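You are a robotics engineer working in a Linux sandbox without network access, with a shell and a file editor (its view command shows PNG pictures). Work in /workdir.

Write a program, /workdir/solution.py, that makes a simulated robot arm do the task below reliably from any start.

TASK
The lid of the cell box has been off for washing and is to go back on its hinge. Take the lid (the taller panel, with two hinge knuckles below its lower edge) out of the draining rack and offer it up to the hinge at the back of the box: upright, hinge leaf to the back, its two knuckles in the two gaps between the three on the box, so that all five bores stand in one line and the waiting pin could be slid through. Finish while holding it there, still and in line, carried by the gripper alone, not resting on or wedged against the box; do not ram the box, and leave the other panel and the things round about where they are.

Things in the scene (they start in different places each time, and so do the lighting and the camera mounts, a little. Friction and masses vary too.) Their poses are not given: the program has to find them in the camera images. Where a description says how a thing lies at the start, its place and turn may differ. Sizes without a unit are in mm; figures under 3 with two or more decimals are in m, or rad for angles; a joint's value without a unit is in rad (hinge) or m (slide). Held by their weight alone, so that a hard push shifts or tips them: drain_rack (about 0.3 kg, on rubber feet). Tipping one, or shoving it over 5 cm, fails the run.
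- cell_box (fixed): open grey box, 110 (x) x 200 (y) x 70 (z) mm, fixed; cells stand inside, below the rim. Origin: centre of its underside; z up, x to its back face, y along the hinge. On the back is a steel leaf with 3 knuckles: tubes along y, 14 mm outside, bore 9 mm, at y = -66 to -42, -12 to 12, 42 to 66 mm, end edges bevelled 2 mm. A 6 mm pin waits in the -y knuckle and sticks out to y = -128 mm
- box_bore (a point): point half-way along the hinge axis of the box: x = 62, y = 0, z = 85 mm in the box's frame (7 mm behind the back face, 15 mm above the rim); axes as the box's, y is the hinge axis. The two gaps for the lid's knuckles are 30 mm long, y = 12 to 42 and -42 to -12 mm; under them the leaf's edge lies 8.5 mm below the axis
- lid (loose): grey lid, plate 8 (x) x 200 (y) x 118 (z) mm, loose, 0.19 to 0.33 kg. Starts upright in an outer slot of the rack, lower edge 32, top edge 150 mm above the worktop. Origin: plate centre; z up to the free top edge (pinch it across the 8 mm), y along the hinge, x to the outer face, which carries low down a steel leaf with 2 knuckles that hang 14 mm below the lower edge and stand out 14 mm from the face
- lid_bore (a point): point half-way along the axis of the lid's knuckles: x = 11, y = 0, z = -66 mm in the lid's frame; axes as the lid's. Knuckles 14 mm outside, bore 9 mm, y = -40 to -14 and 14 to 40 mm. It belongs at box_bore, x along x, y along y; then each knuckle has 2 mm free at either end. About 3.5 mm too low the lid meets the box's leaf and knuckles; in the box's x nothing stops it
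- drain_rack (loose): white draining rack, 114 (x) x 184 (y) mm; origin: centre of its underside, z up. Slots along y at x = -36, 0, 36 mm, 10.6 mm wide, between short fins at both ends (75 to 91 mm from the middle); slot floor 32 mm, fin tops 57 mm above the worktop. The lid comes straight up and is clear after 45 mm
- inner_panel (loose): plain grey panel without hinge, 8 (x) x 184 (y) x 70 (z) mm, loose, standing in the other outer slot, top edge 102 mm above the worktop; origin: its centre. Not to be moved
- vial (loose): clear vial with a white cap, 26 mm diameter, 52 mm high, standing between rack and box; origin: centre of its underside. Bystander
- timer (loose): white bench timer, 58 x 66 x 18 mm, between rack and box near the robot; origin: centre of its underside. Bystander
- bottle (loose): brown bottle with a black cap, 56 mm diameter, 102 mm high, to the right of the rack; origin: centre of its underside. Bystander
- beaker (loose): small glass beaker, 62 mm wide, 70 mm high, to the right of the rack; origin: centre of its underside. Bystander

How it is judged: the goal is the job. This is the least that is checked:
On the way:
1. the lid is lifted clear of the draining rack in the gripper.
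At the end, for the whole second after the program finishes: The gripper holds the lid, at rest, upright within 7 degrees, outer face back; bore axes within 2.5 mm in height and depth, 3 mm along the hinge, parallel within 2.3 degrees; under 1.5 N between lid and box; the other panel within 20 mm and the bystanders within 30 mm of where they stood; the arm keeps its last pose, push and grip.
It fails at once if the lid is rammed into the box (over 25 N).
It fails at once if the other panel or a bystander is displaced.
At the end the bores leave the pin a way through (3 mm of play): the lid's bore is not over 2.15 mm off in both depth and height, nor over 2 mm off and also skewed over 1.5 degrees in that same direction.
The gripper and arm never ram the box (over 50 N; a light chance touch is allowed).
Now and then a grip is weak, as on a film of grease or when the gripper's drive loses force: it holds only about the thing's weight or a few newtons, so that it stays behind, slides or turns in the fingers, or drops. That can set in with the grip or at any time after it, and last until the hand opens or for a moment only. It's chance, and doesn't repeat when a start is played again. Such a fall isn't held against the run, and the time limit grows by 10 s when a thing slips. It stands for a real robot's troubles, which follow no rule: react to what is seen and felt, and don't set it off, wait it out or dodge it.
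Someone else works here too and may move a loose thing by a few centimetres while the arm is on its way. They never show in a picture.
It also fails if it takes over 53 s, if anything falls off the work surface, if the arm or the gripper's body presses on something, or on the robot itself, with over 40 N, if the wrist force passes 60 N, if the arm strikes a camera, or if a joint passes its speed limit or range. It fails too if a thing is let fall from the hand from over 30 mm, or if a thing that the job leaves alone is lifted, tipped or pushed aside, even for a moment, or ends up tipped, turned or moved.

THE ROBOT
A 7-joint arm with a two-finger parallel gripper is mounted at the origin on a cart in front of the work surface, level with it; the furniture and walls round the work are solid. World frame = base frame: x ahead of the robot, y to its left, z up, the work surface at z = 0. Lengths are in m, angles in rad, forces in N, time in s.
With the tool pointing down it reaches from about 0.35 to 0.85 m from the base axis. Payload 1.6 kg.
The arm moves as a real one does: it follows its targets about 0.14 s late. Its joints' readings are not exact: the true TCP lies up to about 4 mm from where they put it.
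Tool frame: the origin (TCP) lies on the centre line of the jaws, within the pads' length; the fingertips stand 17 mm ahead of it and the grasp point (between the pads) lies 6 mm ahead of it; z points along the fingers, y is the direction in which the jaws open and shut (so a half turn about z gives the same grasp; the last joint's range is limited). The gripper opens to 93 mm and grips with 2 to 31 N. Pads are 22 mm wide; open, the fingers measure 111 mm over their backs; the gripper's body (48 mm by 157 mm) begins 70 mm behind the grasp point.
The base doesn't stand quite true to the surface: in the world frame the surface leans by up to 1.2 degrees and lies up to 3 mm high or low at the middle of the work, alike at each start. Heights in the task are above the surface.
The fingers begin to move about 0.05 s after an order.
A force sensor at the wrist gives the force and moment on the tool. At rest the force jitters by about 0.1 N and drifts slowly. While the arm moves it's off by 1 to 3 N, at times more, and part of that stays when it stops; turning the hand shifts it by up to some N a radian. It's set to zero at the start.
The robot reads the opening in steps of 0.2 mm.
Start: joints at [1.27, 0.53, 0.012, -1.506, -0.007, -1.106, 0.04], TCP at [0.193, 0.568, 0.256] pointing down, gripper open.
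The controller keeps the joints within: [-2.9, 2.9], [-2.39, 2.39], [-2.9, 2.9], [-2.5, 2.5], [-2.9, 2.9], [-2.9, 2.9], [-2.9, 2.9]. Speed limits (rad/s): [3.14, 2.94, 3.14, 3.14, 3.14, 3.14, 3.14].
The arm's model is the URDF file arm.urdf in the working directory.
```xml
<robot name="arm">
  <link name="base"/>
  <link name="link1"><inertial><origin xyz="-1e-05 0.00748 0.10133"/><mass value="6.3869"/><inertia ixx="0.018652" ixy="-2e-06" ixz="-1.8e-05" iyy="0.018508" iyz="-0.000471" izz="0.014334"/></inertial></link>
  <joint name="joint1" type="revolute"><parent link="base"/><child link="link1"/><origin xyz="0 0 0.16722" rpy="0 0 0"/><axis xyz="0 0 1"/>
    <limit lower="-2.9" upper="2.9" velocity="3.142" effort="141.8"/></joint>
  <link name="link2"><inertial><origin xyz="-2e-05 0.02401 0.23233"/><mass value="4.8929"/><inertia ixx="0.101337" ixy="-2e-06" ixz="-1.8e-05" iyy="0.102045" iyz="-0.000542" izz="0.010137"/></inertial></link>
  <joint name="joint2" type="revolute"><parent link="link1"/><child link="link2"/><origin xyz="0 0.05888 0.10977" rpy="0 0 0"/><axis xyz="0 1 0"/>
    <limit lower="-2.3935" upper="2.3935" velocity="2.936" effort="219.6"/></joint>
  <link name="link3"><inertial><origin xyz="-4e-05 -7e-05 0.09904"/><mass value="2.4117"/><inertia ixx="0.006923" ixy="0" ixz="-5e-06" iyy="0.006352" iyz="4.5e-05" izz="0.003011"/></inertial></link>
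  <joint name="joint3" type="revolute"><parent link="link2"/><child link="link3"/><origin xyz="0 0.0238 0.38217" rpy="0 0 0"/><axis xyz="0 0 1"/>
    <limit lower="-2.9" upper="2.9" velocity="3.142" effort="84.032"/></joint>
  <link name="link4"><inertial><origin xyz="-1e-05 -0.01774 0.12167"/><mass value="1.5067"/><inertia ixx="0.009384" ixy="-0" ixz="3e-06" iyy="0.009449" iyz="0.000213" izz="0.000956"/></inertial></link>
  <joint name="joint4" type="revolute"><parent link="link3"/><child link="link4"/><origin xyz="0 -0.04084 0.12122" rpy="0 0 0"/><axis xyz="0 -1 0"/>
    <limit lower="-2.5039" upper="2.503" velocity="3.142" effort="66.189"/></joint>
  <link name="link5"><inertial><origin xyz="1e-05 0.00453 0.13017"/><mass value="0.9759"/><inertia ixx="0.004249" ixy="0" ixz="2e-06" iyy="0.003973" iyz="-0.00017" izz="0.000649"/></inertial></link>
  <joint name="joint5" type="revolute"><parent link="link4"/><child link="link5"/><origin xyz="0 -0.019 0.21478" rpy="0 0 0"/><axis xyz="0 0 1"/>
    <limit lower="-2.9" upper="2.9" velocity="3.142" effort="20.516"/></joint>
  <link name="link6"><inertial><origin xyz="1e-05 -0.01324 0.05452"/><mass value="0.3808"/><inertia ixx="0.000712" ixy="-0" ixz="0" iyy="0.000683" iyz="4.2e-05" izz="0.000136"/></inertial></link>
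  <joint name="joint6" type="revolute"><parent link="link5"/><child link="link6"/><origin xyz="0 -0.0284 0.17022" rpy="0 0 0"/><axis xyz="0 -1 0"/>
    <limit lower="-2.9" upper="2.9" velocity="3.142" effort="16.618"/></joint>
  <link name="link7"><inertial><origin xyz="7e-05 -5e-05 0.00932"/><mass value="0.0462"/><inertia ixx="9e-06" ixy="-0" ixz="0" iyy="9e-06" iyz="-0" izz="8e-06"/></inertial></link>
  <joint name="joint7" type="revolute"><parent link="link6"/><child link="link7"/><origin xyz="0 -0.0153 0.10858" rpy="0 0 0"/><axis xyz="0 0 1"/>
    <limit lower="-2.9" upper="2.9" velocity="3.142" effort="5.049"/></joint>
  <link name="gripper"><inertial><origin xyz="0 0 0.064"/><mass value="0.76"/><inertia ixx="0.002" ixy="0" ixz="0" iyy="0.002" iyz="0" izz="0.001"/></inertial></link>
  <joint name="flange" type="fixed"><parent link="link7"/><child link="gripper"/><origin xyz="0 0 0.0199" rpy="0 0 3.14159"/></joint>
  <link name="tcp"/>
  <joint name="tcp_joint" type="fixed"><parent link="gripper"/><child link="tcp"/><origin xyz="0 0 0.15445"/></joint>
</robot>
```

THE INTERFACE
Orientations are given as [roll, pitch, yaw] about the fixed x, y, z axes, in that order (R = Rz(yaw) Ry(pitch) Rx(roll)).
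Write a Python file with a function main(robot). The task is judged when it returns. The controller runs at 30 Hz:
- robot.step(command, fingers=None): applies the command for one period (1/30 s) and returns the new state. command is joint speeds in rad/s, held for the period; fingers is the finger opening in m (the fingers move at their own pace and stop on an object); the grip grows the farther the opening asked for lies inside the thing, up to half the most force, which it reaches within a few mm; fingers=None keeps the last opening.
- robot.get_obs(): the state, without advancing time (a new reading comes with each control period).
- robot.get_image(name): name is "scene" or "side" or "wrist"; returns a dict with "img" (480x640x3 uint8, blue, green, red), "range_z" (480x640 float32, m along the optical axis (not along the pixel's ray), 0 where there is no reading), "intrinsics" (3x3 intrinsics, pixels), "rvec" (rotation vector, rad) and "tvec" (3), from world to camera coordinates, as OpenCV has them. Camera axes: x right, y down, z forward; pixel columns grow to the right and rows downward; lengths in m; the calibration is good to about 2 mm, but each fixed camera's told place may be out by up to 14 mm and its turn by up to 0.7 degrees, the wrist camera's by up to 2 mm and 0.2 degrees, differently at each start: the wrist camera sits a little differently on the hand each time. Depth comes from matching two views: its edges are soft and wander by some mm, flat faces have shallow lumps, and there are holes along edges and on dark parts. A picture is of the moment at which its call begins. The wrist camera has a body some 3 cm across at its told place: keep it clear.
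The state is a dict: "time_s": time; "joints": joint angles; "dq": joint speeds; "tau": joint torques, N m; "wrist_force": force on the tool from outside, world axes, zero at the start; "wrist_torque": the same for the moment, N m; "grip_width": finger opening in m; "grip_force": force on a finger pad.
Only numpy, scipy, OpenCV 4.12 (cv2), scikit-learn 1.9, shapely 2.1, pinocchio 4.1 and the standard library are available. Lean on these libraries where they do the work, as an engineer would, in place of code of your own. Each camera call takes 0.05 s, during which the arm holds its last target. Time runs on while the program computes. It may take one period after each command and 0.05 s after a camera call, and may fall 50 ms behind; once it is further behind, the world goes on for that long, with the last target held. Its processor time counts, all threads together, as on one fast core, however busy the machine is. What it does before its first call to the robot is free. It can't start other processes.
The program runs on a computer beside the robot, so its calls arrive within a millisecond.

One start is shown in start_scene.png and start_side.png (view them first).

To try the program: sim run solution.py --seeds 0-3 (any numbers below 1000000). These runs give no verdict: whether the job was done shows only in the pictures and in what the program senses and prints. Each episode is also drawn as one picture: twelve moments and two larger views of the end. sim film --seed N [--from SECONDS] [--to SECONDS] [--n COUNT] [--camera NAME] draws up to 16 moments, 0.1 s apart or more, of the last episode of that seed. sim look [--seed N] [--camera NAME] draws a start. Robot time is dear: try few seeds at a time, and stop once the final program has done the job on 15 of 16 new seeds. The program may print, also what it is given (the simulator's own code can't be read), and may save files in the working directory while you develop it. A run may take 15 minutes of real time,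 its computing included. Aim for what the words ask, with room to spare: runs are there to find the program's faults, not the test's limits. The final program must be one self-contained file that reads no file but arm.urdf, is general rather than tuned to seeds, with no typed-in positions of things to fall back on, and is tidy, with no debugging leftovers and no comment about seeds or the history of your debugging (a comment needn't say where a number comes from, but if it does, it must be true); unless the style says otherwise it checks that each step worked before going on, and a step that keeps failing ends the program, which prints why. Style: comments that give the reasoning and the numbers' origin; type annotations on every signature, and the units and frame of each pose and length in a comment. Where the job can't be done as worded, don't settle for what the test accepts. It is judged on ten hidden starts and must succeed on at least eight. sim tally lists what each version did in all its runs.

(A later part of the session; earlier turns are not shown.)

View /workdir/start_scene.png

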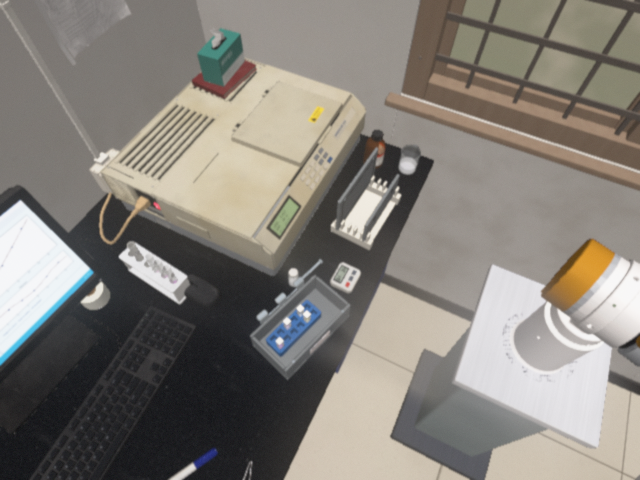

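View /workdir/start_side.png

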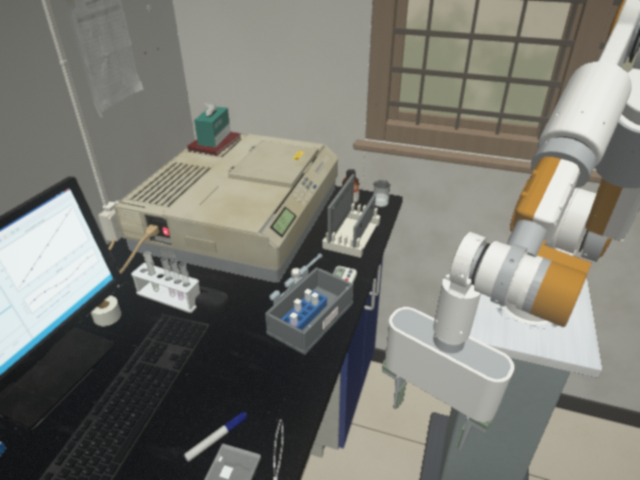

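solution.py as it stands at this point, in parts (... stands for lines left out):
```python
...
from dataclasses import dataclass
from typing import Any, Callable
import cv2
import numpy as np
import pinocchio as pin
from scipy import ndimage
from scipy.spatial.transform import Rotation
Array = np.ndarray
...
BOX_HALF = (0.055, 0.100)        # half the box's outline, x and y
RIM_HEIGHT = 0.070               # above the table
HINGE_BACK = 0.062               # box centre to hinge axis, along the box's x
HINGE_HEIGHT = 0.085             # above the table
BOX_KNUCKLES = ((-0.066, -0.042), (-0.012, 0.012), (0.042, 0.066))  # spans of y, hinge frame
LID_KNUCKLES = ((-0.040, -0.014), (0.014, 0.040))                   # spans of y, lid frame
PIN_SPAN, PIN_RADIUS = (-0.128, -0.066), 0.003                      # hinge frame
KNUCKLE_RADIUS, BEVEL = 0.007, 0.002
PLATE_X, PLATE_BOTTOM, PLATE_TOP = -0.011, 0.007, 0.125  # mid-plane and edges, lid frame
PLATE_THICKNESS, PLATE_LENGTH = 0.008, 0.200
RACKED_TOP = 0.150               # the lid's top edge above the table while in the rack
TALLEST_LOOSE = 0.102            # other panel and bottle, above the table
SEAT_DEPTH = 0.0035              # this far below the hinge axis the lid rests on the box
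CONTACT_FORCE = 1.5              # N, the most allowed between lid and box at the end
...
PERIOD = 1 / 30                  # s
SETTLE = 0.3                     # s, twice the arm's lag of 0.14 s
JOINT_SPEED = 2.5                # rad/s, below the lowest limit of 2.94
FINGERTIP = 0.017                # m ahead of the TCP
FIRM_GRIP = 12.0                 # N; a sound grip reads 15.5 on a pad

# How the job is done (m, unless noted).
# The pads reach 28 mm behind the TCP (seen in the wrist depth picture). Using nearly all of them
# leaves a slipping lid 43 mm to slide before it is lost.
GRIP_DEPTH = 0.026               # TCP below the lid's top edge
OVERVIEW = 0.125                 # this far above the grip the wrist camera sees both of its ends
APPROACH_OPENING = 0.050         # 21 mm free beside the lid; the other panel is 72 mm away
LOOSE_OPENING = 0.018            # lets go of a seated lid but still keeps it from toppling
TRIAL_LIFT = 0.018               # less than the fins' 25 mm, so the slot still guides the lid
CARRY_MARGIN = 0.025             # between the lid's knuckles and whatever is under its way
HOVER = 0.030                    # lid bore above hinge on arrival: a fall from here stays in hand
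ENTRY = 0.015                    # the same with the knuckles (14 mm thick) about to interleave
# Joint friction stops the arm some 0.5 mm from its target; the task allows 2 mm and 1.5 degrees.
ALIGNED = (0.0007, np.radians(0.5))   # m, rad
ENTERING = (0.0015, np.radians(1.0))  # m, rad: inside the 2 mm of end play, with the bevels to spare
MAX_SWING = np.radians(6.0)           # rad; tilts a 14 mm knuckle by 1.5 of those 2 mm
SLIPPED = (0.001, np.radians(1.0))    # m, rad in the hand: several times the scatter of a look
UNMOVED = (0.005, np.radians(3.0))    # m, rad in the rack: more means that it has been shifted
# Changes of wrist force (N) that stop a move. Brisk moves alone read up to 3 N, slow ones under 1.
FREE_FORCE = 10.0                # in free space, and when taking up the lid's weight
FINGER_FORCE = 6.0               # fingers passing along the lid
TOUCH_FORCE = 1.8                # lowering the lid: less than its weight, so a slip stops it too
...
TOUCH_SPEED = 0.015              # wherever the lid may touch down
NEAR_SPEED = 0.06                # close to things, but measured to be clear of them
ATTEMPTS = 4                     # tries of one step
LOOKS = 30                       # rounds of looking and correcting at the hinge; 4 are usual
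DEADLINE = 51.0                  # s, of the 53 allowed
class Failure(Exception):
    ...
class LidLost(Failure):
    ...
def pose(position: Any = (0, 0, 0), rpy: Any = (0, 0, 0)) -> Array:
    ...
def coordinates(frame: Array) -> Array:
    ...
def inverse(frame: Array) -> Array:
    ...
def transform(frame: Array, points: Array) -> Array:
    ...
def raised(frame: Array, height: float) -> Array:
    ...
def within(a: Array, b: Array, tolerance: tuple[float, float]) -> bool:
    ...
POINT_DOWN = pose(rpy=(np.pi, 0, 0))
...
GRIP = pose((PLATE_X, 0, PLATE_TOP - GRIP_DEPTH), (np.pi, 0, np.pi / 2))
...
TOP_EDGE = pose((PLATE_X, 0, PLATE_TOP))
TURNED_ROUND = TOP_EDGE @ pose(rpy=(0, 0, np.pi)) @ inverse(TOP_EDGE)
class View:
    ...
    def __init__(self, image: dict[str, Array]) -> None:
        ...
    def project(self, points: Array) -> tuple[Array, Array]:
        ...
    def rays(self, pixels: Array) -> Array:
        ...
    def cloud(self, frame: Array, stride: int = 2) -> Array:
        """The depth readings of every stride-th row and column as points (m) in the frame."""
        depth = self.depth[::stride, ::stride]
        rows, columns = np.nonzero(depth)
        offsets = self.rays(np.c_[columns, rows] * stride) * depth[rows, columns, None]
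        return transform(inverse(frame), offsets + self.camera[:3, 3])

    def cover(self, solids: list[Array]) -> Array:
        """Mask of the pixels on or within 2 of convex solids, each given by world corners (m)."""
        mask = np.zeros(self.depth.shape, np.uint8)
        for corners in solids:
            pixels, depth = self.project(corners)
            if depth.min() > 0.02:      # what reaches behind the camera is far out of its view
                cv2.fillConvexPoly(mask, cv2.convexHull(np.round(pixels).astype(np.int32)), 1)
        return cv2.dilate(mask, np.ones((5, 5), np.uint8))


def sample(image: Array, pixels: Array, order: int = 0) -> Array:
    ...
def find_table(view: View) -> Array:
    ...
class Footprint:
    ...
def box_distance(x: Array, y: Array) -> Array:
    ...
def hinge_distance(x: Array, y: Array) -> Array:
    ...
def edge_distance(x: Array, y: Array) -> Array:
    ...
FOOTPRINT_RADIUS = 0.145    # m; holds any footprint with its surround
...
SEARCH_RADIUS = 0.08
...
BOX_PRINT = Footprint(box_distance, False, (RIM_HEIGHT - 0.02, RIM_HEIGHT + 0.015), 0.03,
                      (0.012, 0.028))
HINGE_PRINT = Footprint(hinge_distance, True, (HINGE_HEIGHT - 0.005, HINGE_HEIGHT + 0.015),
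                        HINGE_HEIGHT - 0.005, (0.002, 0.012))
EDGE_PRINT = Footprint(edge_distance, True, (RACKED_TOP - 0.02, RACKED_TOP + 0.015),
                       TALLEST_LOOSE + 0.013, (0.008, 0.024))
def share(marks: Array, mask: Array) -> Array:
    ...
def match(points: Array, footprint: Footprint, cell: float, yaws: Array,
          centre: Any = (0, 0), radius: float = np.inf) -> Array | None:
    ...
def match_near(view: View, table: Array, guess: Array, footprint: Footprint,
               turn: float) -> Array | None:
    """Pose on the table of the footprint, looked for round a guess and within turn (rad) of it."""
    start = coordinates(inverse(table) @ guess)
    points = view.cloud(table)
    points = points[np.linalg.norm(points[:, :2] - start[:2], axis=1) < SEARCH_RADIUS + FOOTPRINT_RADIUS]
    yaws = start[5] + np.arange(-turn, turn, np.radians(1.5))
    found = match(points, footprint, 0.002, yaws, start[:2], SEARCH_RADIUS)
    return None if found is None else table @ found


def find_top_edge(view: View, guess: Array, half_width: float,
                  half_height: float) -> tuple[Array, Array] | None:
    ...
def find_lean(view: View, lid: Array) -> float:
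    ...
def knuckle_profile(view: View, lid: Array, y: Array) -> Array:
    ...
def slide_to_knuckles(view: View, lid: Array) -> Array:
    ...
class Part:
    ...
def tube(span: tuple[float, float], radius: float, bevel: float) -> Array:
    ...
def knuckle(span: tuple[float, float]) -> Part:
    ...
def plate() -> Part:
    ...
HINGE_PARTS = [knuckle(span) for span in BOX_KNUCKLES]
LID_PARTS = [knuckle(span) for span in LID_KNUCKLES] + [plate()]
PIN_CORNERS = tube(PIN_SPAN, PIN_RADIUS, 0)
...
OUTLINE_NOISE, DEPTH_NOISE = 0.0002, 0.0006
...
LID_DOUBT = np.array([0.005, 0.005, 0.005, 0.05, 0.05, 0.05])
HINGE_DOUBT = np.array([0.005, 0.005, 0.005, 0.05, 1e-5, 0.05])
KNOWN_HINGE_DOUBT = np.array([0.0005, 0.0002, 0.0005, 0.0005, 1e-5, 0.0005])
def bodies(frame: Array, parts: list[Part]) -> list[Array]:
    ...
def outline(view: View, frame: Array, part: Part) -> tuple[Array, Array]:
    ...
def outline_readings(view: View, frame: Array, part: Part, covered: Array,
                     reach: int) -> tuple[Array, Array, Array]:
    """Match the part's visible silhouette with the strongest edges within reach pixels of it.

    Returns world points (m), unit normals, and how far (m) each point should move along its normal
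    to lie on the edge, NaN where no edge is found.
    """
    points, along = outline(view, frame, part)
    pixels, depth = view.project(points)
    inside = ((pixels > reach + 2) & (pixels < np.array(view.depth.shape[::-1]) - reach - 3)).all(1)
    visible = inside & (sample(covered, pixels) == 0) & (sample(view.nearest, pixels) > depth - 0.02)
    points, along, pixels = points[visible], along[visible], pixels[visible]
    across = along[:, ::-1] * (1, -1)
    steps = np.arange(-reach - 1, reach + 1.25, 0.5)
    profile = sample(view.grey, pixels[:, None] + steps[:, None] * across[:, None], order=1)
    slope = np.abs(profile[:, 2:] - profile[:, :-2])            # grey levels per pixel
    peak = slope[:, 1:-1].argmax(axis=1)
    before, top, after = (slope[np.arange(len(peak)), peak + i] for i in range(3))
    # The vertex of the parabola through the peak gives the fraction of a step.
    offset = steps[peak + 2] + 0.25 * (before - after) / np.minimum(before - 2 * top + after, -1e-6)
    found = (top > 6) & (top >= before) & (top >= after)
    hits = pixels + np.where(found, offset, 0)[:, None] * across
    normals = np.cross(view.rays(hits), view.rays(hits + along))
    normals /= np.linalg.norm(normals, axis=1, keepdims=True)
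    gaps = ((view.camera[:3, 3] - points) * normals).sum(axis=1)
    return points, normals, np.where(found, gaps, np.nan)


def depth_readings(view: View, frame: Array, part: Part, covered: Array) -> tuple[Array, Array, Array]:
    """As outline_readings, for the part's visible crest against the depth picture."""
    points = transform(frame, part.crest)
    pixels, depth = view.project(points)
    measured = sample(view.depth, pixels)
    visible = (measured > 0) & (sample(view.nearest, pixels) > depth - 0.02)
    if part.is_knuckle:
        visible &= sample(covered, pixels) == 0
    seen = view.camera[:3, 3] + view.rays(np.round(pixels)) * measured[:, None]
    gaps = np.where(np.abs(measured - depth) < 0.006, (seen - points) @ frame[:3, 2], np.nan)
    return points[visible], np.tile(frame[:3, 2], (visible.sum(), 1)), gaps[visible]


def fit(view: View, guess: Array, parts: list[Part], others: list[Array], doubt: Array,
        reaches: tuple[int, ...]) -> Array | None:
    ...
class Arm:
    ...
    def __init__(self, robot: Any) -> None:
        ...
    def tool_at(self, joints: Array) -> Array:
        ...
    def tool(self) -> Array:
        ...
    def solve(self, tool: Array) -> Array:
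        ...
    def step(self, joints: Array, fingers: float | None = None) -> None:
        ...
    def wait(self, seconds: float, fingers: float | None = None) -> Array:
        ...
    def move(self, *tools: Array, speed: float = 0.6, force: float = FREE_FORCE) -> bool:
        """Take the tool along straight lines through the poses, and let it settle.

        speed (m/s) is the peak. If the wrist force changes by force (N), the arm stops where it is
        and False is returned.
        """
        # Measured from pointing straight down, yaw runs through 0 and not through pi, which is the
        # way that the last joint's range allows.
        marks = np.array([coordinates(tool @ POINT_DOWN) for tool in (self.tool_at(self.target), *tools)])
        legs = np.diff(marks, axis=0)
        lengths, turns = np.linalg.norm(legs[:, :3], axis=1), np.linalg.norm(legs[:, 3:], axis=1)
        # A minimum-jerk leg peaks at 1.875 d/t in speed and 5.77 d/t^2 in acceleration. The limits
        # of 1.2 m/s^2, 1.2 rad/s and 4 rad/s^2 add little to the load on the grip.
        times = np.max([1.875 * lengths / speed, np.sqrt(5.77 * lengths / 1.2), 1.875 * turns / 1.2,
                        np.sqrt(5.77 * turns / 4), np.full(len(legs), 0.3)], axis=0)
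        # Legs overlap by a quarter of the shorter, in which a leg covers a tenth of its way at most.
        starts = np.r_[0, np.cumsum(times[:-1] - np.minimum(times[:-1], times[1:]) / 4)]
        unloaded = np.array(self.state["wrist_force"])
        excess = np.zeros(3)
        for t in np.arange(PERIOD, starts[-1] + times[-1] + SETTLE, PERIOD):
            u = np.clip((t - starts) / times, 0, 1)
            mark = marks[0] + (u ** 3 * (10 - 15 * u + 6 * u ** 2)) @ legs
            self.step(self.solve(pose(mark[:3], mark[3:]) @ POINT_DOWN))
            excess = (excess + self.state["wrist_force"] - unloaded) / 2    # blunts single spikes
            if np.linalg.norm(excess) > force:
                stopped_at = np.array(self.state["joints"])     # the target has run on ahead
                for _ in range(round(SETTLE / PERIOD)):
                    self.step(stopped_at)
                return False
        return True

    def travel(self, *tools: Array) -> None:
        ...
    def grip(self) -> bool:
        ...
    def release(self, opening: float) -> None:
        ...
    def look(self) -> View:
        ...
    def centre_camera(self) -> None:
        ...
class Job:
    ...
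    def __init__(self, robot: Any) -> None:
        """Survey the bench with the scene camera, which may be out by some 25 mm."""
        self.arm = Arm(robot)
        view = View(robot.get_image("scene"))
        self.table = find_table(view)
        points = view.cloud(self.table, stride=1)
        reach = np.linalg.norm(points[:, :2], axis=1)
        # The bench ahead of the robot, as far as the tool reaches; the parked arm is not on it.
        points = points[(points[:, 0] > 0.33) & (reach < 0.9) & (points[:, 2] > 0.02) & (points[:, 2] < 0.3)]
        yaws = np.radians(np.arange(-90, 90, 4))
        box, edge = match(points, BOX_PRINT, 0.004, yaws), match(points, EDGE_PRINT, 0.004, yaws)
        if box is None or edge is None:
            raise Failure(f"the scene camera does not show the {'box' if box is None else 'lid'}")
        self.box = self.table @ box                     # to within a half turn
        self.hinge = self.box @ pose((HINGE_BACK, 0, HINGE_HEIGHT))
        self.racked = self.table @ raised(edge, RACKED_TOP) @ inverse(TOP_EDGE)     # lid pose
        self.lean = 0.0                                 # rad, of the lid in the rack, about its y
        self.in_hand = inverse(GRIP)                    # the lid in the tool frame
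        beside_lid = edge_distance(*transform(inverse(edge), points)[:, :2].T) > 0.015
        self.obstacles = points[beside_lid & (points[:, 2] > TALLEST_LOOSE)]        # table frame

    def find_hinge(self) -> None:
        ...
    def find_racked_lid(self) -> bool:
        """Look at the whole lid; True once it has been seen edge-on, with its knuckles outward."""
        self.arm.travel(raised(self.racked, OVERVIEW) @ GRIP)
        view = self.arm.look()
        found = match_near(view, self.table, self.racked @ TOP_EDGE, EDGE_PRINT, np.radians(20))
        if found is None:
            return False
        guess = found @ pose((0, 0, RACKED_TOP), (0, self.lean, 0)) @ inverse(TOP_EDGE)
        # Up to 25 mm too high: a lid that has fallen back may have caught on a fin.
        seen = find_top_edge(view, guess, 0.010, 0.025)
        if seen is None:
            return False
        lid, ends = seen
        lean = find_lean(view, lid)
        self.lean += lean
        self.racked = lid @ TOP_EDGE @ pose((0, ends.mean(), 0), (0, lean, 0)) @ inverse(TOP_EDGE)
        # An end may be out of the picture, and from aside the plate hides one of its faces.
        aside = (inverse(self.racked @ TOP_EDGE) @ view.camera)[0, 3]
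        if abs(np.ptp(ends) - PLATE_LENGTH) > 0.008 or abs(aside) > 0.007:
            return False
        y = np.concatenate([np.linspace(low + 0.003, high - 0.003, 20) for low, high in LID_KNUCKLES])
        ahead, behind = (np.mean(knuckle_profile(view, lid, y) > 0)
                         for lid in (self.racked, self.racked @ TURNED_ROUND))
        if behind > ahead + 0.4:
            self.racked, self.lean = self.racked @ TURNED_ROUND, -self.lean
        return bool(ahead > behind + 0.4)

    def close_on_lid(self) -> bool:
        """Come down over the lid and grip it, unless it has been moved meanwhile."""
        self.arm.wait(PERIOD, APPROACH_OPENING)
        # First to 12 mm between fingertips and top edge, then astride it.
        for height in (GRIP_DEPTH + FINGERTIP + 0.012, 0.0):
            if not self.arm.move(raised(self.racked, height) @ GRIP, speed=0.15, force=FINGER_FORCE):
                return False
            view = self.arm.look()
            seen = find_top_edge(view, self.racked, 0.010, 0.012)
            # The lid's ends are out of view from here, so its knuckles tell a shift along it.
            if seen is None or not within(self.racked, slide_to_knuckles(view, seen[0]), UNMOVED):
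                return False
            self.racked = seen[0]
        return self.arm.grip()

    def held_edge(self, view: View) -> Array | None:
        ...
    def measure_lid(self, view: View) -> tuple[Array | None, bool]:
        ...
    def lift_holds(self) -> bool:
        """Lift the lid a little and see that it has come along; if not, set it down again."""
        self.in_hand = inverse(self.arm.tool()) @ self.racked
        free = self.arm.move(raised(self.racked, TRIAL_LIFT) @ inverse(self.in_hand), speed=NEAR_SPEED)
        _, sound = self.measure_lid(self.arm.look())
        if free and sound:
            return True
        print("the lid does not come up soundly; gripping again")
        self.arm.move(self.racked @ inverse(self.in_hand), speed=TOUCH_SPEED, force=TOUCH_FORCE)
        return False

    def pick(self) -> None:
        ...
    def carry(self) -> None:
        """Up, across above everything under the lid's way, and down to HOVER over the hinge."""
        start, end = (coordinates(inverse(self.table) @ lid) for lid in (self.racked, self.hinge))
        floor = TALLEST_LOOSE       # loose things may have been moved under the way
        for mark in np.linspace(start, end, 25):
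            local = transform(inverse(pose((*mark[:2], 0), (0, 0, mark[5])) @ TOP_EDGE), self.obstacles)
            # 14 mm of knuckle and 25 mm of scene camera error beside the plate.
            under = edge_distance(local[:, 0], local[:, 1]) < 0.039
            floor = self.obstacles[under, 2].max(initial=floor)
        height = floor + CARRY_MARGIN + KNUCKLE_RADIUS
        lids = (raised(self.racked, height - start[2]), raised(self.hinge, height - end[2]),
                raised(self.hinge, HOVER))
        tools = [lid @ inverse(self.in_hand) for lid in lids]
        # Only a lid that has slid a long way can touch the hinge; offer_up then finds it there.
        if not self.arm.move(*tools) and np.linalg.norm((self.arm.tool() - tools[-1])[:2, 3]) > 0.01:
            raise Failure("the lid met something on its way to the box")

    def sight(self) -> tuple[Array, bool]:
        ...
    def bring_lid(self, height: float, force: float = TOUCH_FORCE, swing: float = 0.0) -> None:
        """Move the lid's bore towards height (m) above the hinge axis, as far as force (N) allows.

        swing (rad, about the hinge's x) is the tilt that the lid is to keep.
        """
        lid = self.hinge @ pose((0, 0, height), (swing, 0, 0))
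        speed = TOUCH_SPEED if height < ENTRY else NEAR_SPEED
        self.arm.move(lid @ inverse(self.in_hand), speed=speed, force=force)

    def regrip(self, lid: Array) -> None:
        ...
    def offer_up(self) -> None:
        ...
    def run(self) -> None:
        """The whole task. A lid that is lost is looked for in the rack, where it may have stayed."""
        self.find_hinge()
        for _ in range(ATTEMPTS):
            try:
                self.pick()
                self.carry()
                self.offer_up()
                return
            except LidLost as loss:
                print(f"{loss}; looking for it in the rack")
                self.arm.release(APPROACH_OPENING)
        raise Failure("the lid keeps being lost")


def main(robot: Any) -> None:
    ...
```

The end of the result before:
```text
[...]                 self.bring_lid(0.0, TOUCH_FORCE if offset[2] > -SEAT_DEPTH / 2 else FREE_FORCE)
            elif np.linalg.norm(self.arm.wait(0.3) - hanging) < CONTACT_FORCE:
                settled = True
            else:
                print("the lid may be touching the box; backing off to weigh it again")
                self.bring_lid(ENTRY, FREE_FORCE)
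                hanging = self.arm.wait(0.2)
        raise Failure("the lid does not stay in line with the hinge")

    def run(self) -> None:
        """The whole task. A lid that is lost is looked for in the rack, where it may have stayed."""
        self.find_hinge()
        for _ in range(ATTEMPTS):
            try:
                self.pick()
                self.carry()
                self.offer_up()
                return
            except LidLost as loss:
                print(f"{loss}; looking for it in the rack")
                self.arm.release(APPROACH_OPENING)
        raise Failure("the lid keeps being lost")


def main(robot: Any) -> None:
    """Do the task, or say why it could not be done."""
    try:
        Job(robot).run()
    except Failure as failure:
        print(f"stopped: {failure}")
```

```bash
cd /workdir; python3 - <<'E'
s=open('solution.py').read()
def rep(a,b):
    global s
    assert s.count(a)==1,(a,s.count(a));s=s.replace(a,b)
rep('''        # The bench ahead of the robot, as far as the tool reaches; the parked arm is not on it.
        points = points[(points[:, 0] > 0.33) & (reach < 0.9) & (points[:, 2] > 0.02) & (points[:, 2] < 0.3)]
''','''        # What stands ahead of the robot, about as far as the tool reaches and not much taller
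        # than the lid; that leaves out the parked arm.
        x, _, z = points.T
        points = points[(x > 0.33) & (reach < 0.9) & (z > 0.02) & (z < 0.3)]
''')
rep("this far above the grip the wrist camera sees both of its ends","TCP above the grip, for the wrist camera to see the whole lid")
rep("inside the 2 mm of end play, with the bevels to spare","inside the knuckles' 2 mm of end play")
rep('''    points = points[np.linalg.norm(points[:, :2] - start[:2], axis=1) < SEARCH_RADIUS + FOOTPRINT_RADIUS]
''','''    distance = np.linalg.norm(points[:, :2] - start[:2], axis=1)
    points = points[distance < SEARCH_RADIUS + FOOTPRINT_RADIUS]
''')
rep('''        marks = np.array([coordinates(tool @ POINT_DOWN) for tool in (self.tool_at(self.target), *tools)])
''','''        marks = np.array([coordinates(tool @ POINT_DOWN)
                          for tool in (self.tool_at(self.target), *tools)])
''')
rep('''        free = self.arm.move(raised(self.racked, TRIAL_LIFT) @ inverse(self.in_hand), speed=NEAR_SPEED)
''','''        lifted = raised(self.racked, TRIAL_LIFT) @ inverse(self.in_hand)
        free = self.arm.move(lifted, speed=NEAR_SPEED)
''')
rep('''            local = transform(inverse(pose((*mark[:2], 0), (0, 0, mark[5])) @ TOP_EDGE), self.obstacles)
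''','''            edge = pose((*mark[:2], 0), (0, 0, mark[5])) @ TOP_EDGE     # table frame
            local = transform(inverse(edge), self.obstacles)
''')
rep('''        y = np.concatenate([np.linspace(low + 0.003, high - 0.003, 20) for low, high in LID_KNUCKLES])
        ahead, behind = (np.mean(knuckle_profile(view, lid, y) > 0)
                         for lid in (self.racked, self.racked @ TURNED_ROUND))
''','''        # The outer face is the one on which clearly more of the knuckles' length is seen.
        y = np.concatenate([np.linspace(*span, 20)[2:-2] for span in LID_KNUCKLES])
        ahead, behind = (np.mean(knuckle_profile(view, way_round, y) > 0)
                         for way_round in (self.racked, self.racked @ TURNED_ROUND))
''')
rep('''def depth_readings(view: View, frame: Array, part: Part, covered: Array) -> tuple[Array, Array, Array]:''','''def depth_readings(view: View, frame: Array, part: Part,
                   covered: Array) -> tuple[Array, Array, Array]:''')
rep('''            if not self.arm.move(raised(self.racked, height) @ GRIP, speed=0.15, force=FINGER_FORCE):
''','''            tool = raised(self.racked, height) @ GRIP
            if not self.arm.move(tool, speed=0.15, force=FINGER_FORCE):
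''')
rep('''        if not self.arm.move(*tools) and np.linalg.norm((self.arm.tool() - tools[-1])[:2, 3]) > 0.01:
''','''        free = self.arm.move(*tools)
        if not free and np.linalg.norm((self.arm.tool() - tools[-1])[:2, 3]) > 0.01:
''')
rep('''    visible = inside & (sample(covered, pixels) == 0) & (sample(view.nearest, pixels) > depth - 0.02)
''','''    visible = inside & (sample(covered, pixels) == 0) & view.is_open(pixels, depth)
''')
rep("(measured > 0) & (sample(view.nearest, pixels) > depth - 0.02)","(measured > 0) & view.is_open(pixels, depth)")
rep('''    def cover(self''','''    def is_open(self, pixels: Array, depth: Array) -> Array:
        """Whether nothing, such as a finger, stands over 20 mm before each depth (m)."""
        return sample(self.nearest, pixels) > depth - 0.02

    def cover(self''')
rep('''Move the lid's bore towards height (m) above the hinge axis, as far as force (N) allows.''','''Move the lid's bore to height (m) above the hinge axis, as far as force (N) allows.''')
rep('''The whole task. A lid that is lost is looked for in the rack, where it may have stayed.''','''The whole task. A lost lid is looked for in the rack, where it may have fallen back.''')
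rep('''    found = (top > 6) & (top >= before) & (top >= after)
''','''    found = (top > 6) & (top >= before) & (top >= after)        # a true peak, above the noise
''')
open('solution.py','w').write(s)
E
awk 'length>101{print FNR": "length": "$0}' solution.py; sim run solution.py --seeds 100-107
```

```text
seed 100: ran (16.47 s, 0.6 s of it while the program computed)
  peaks (forces smoothed over 0.04 s; joint_speed as a share of its limit): {'wrist_N': 4.06, 'joint_speed': 0.41}
  printed:
    holding the lid in line; off by [0.11 0.11 0.31] mm and [ 0.15 -0.04 -0.04] degrees in the hinge frame
seed 101: ran (21.6 s, 0.68 s of it while the program computed)
  peaks (forces smoothed over 0.04 s; joint_speed as a share of its limit): {'wrist_N': 4.38, 'joint_speed': 0.46}
  printed:
    the grip has weakened; resting the lid on the hinge and gripping again
    holding the lid in line; off by [0.32 0.01 0.42] mm and [ 0.25 -0.06  0.02] degrees in the hinge frame
seed 102: ran (16.38 s, 0.52 s of it while the program computed)
  peaks (forces smoothed over 0.04 s; joint_speed as a share of its limit): {'wrist_N': 3.53, 'joint_speed': 0.41}
  printed:
    holding the lid in line; off by [0.17 0.   0.24] mm and [ 0.11 -0.05 -0.01] degrees in the hinge frame
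seed 103: ran (22.77 s, 0.8 s of it while the program computed)
  peaks (forces smoothed over 0.04 s; joint_speed as a share of its limit): {'wrist_N': 3.71, 'joint_speed': 0.53}
  printed:
    the lid does not come up soundly; gripping again
    holding the lid in line; off by [0.3  0.12 0.53] mm and [-0.07 -0.03  0.01] degrees in the hinge frame
seed 104: ran (15.56 s, 0.51 s of it while the program computed)
  peaks (forces smoothed over 0.04 s; joint_speed as a share of its limit): {'wrist_N': 3.55, 'joint_speed': 0.36}
  printed:
    holding the lid in line; off by [0.36 0.23 0.4 ] mm and [ 0.04 -0.01 -0.01] degrees in the hinge frame
seed 105: ran (17.0 s, 0.58 s of it while the program computed)
  peaks (forces smoothed over 0.04 s; joint_speed as a share of its limit): {'wrist_N': 3.93, 'joint_speed': 0.45}
  printed:
    holding the lid in line; off by [-0.08 -0.18  0.23] mm and [-0.33 -0.    0.01] degrees in the hinge frame
seed 106: ran (16.42 s, 0.37 s of it while the program computed)
  peaks (forces smoothed over 0.04 s; joint_speed as a share of its limit): {'wrist_N': 3.68, 'joint_speed': 0.47}
  printed:
    holding the lid in line; off by [0.12 0.06 0.23] mm and [ 0.04 -0.03  0.  ] degrees in the hinge frame
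seed 107: ran (17.0 s, 0.7 s of it while the program computed)
  peaks (forces smoothed over 0.04 s; joint_speed as a share of its limit): {'wrist_N': 3.21, 'joint_speed': 0.49}
  printed:
    holding the lid in line; off by [0.28 0.07 0.68] mm and [-0.01  0.02  0.02] degrees in the hinge frame
seed 100 drawn, picture: /workdir/pics/film_43_100.png
seed 101 drawn, picture: /workdir/pics/film_43_101.png
seed 102 drawn, picture: /workdir/pics/film_43_102.png
seed 103 drawn, picture: /workdir/pics/film_43_103.png
seed 104 drawn, picture: /workdir/pics/film_43_104.png
seed 105 drawn, picture: /workdir/pics/film_43_105.png
seed 106 drawn, picture: /workdir/pics/film_43_106.png
seed 107 drawn, picture: /workdir/pics/film_43_107.png
8 run
```

```bash
cd /workdir; sim run solution.py --seeds 108-115
```

View /workdir/pics/film_43_101.png

```text
seed 108: ran (16.5 s, 0.63 s of it while the program computed)
  peaks (forces smoothed over 0.04 s; joint_speed as a share of its limit): {'wrist_N': 3.25, 'joint_speed': 0.5}
  printed:
    holding the lid in line; off by [0.21 0.12 0.66] mm and [-0.1  -0.14 -0.06] degrees in the hinge frame
seed 109: ran (16.07 s, 0.49 s of it while the program computed)
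  peaks (forces smoothed over 0.04 s; joint_speed as a share of its limit): {'wrist_N': 3.68, 'joint_speed': 0.39}
  printed:
    holding the lid in line; off by [0.31 0.09 0.61] mm and [ 0.16 -0.05  0.02] degrees in the hinge frame
seed 110: ran (15.25 s, 0.5 s of it while the program computed)
  peaks (forces smoothed over 0.04 s; joint_speed as a share of its limit): {'wrist_N': 4.34, 'joint_speed': 0.44}
  printed:
    holding the lid in line; off by [0.3  0.19 0.68] mm and [-0.01 -0.04  0.04] degrees in the hinge frame
seed 111: ran (17.42 s, 0.66 s of it while the program computed)
  peaks (forces smoothed over 0.04 s; joint_speed as a share of its limit): {'wrist_N': 3.43, 'joint_speed': 0.46}
  printed:
    holding the lid in line; off by [ 0.37 -0.05  0.51] mm and [ 0.2  -0.01 -0.  ] degrees in the hinge frame
seed 112: ran (17.45 s, 0.72 s of it while the program computed)
  peaks (forces smoothed over 0.04 s; joint_speed as a share of its limit): {'wrist_N': 3.41, 'joint_speed': 0.35}
  printed:
    holding the lid in line; off by [ 0.42 -0.28  0.56] mm and [ 0.03 -0.04 -0.03] degrees in the hinge frame
seed 113: ran (15.46 s, 0.51 s of it while the program computed)
  peaks (forces smoothed over 0.04 s; joint_speed as a share of its limit): {'wrist_N': 4.47, 'joint_speed': 0.47}
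  printed:
    holding the lid in line; off by [0.28 0.35 0.49] mm and [ 0.26 -0.11  0.04] degrees in the hinge frame
seed 114: ran (16.62 s, 0.54 s of it while the program computed)
  peaks (forces smoothed over 0.04 s; joint_speed as a share of its limit): {'wrist_N': 3.61, 'joint_speed': 0.47}
  printed:
    holding the lid in line; off by [0.32 0.09 0.56] mm and [-0.01 -0.06  0.01] degrees in the hinge frame
seed 115: ran (17.83 s, 0.68 s of it while the program computed)
  peaks (forces smoothed over 0.04 s; joint_speed as a share of its limit): {'wrist_N': 4.25, 'joint_speed': 0.53}
  printed:
    holding the lid in line; off by [ 0.21 -0.11  0.63] mm and [-0.09 -0.06 -0.01] degrees in the hinge frame
seed 108 drawn, picture: /workdir/pics/film_51_108.png
seed 109 drawn, picture: /workdir/pics/film_51_109.png
seed 110 drawn, picture: /workdir/pics/film_51_110.png
seed 111 drawn, picture: /workdir/pics/film_51_111.png
seed 112 drawn, picture: /workdir/pics/film_51_112.png
seed 113 drawn, picture: /workdir/pics/film_51_113.png
seed 114 drawn, picture: /workdir/pics/film_51_114.png
seed 115 drawn, picture: /workdir/pics/film_51_115.png
8 run
```

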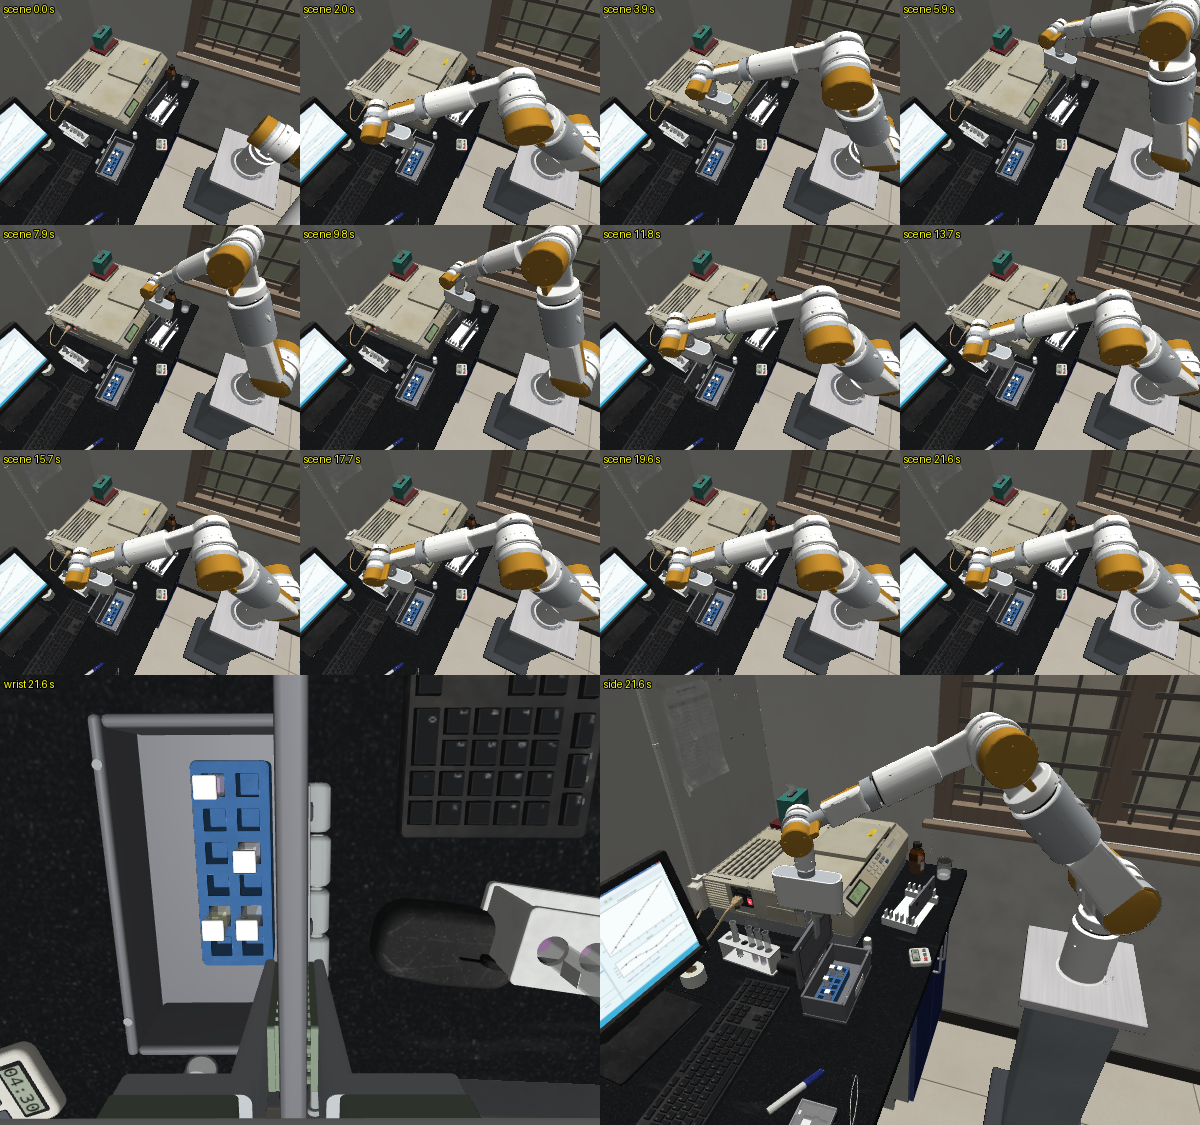

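```bash
cd /workdir; python3 - <<'E'
import cv2,glob,numpy as np
fs=sorted(glob.glob('pics/film_43_1*.png')+glob.glob('pics/film_51_1*.png'));T=[]
for f in fs:
    I=cv2.imread(f);t=np.hstack([I[760:1010,260:350],I[820:1070,770:1000]]).copy();cv2.putText(t,f[-7:-4],(95,18),0,.6,(0,255,255),2);T.append(cv2.resize(t,None,fx=1.4,fy=1.4))
cv2.imwrite('dev/a.png',np.vstack([np.hstack(T[i:i+4]) for i in range(0,16,4)]))
E
sim tally; python3 - <<'E'
import ast
t=ast.parse(open('/workdir/solution.py').read())
print([n.name for n in ast.walk(t) if isinstance(n,ast.FunctionDef) and (n.returns is None or any(a.annotation is None and a.arg!='self' for a in n.args.args))])
E
grep -n -i "seed\|debug\|open(" solution.py
```

View /workdir/dev/a.png

```text
version 1, dev/grab0.py: 4 runs, on seeds 0-3; peak wrist force 0 N, highest fall 0 mm, largest shift of a thing to be left alone 0 mm
version 2, dev/e1.py: 3 runs, on seeds 0-2; peak wrist force 4 N, highest fall 0 mm, largest shift of a thing to be left alone 0 mm
version 3, dev/traced.py: 3 runs, on seeds 0-2; peak wrist force 4 N, highest fall 0 mm, largest shift of a thing to be left alone 0 mm
version 4, dev/traced.py: 3 runs, on seeds 3-5; peak wrist force 5 N, highest fall 0 mm, largest shift of a thing to be left alone 0 mm
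version 5, dev/traced.py: 8 runs, on seeds 6-13; peak wrist force 5 N, highest fall 0 mm, largest shift of a thing to be left alone 0 mm
version 6, dev/traced.py: 4 runs, on seeds 0-3; peak wrist force 11 N, highest fall 85 mm, largest shift of a thing to be left alone 5 mm
version 7, dev/traced.py: 4 runs, on seeds 0-3; peak wrist force 4 N, highest fall 34 mm, largest shift of a thing to be left alone 1 mm
version 8, dev/traced.py: 4 runs, on seeds 0-3; peak wrist force 5 N, highest fall 41 mm, largest shift of a thing to be left alone 2 mm
version 9, dev/traced.py: 2 runs, on seeds 0-1; peak wrist force 22 N, highest fall 0 mm, largest shift of a thing to be left alone 0 mm
version 10, solution.py as it stands: 16 runs, on seeds 100-115; peak wrist force 4 N, highest fall 0 mm, largest shift of a thing to be left alone 0 mm
[]
166:    def is_open(self, pixels: Array, depth: Array) -> Array:
440:    visible = inside & (sample(covered, pixels) == 0) & view.is_open(pixels, depth)
464:    visible = (measured > 0) & view.is_open(pixels, depth)
```

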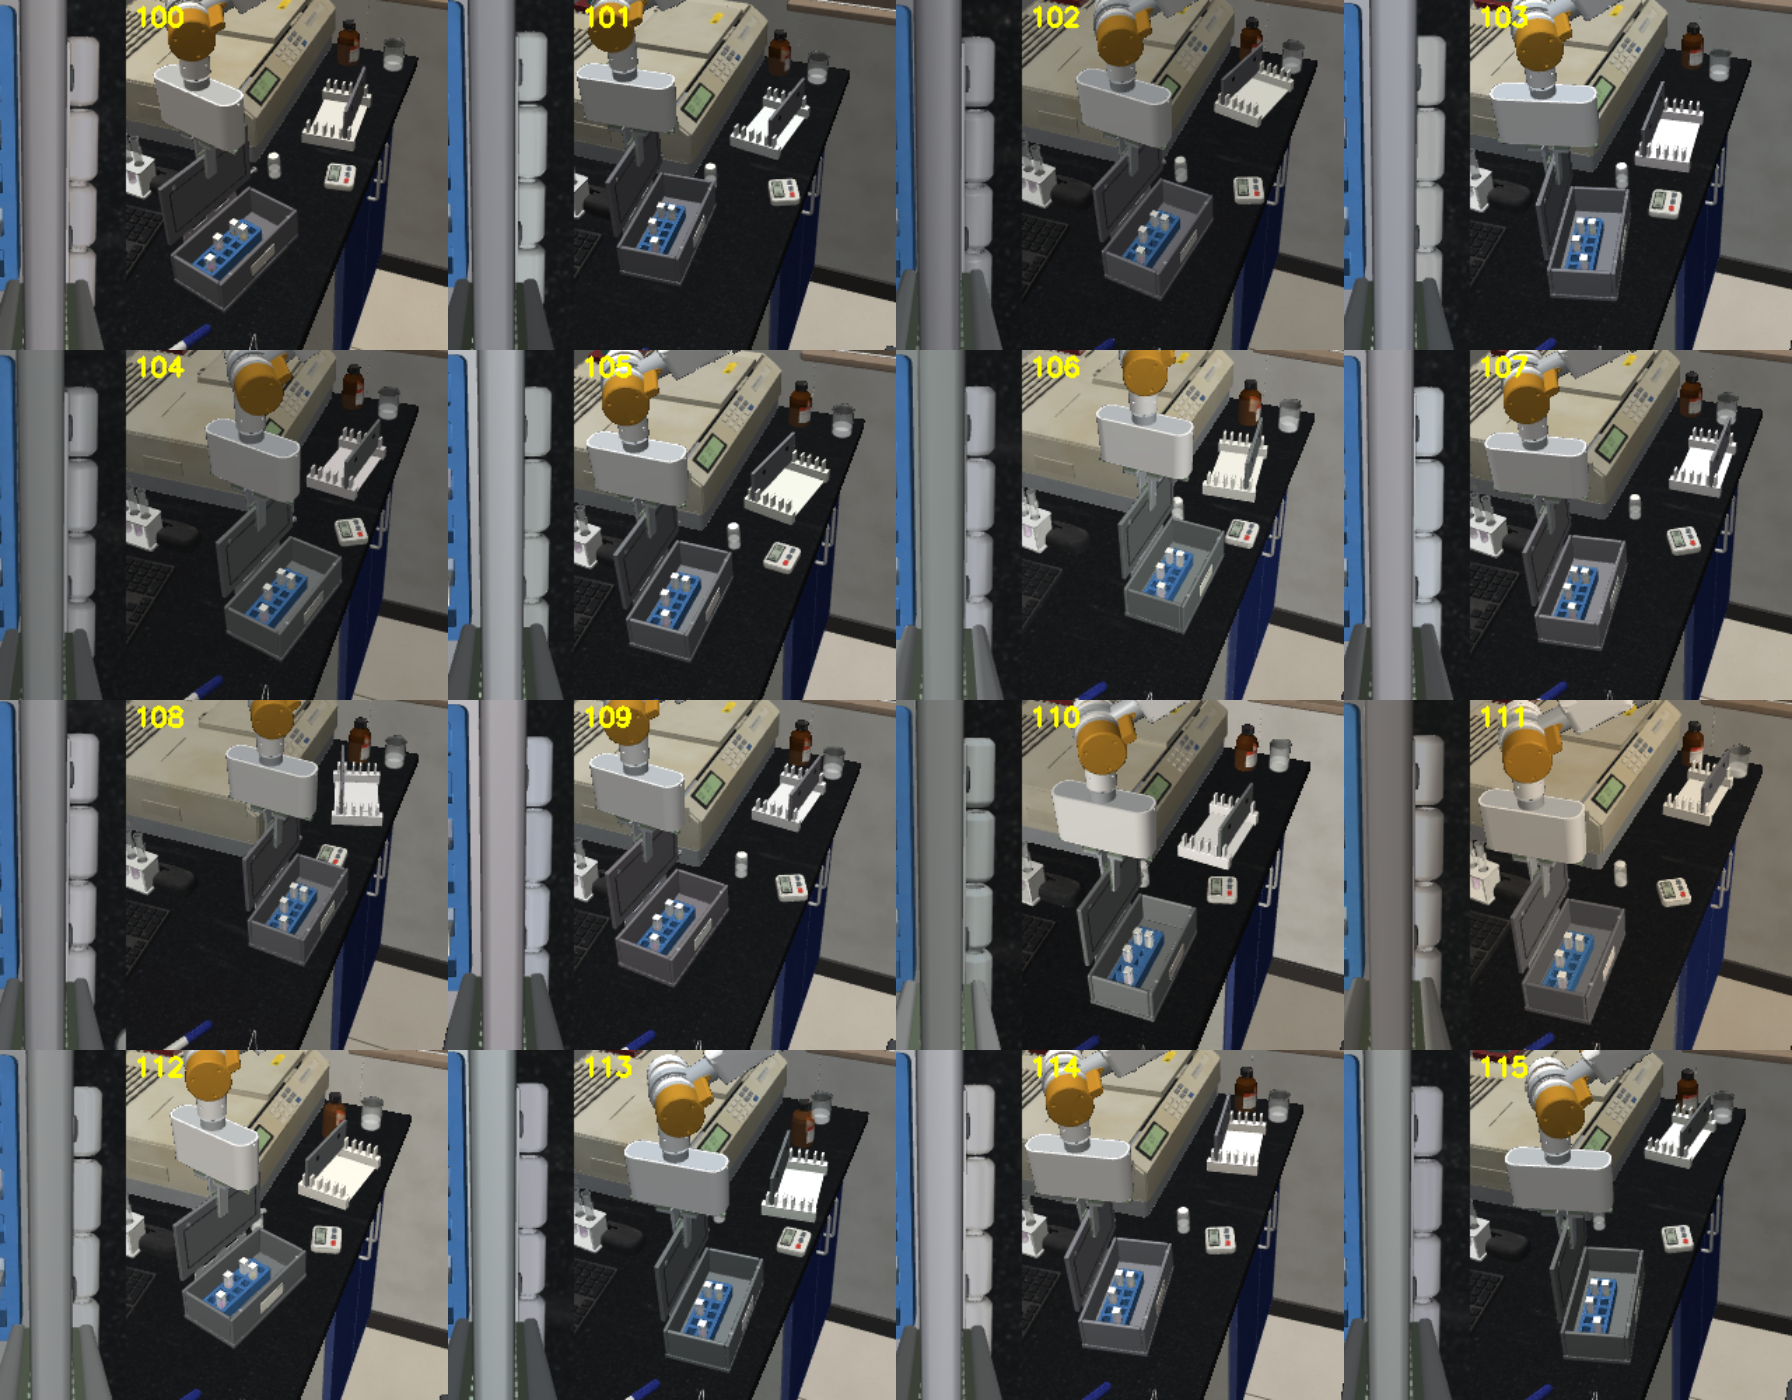

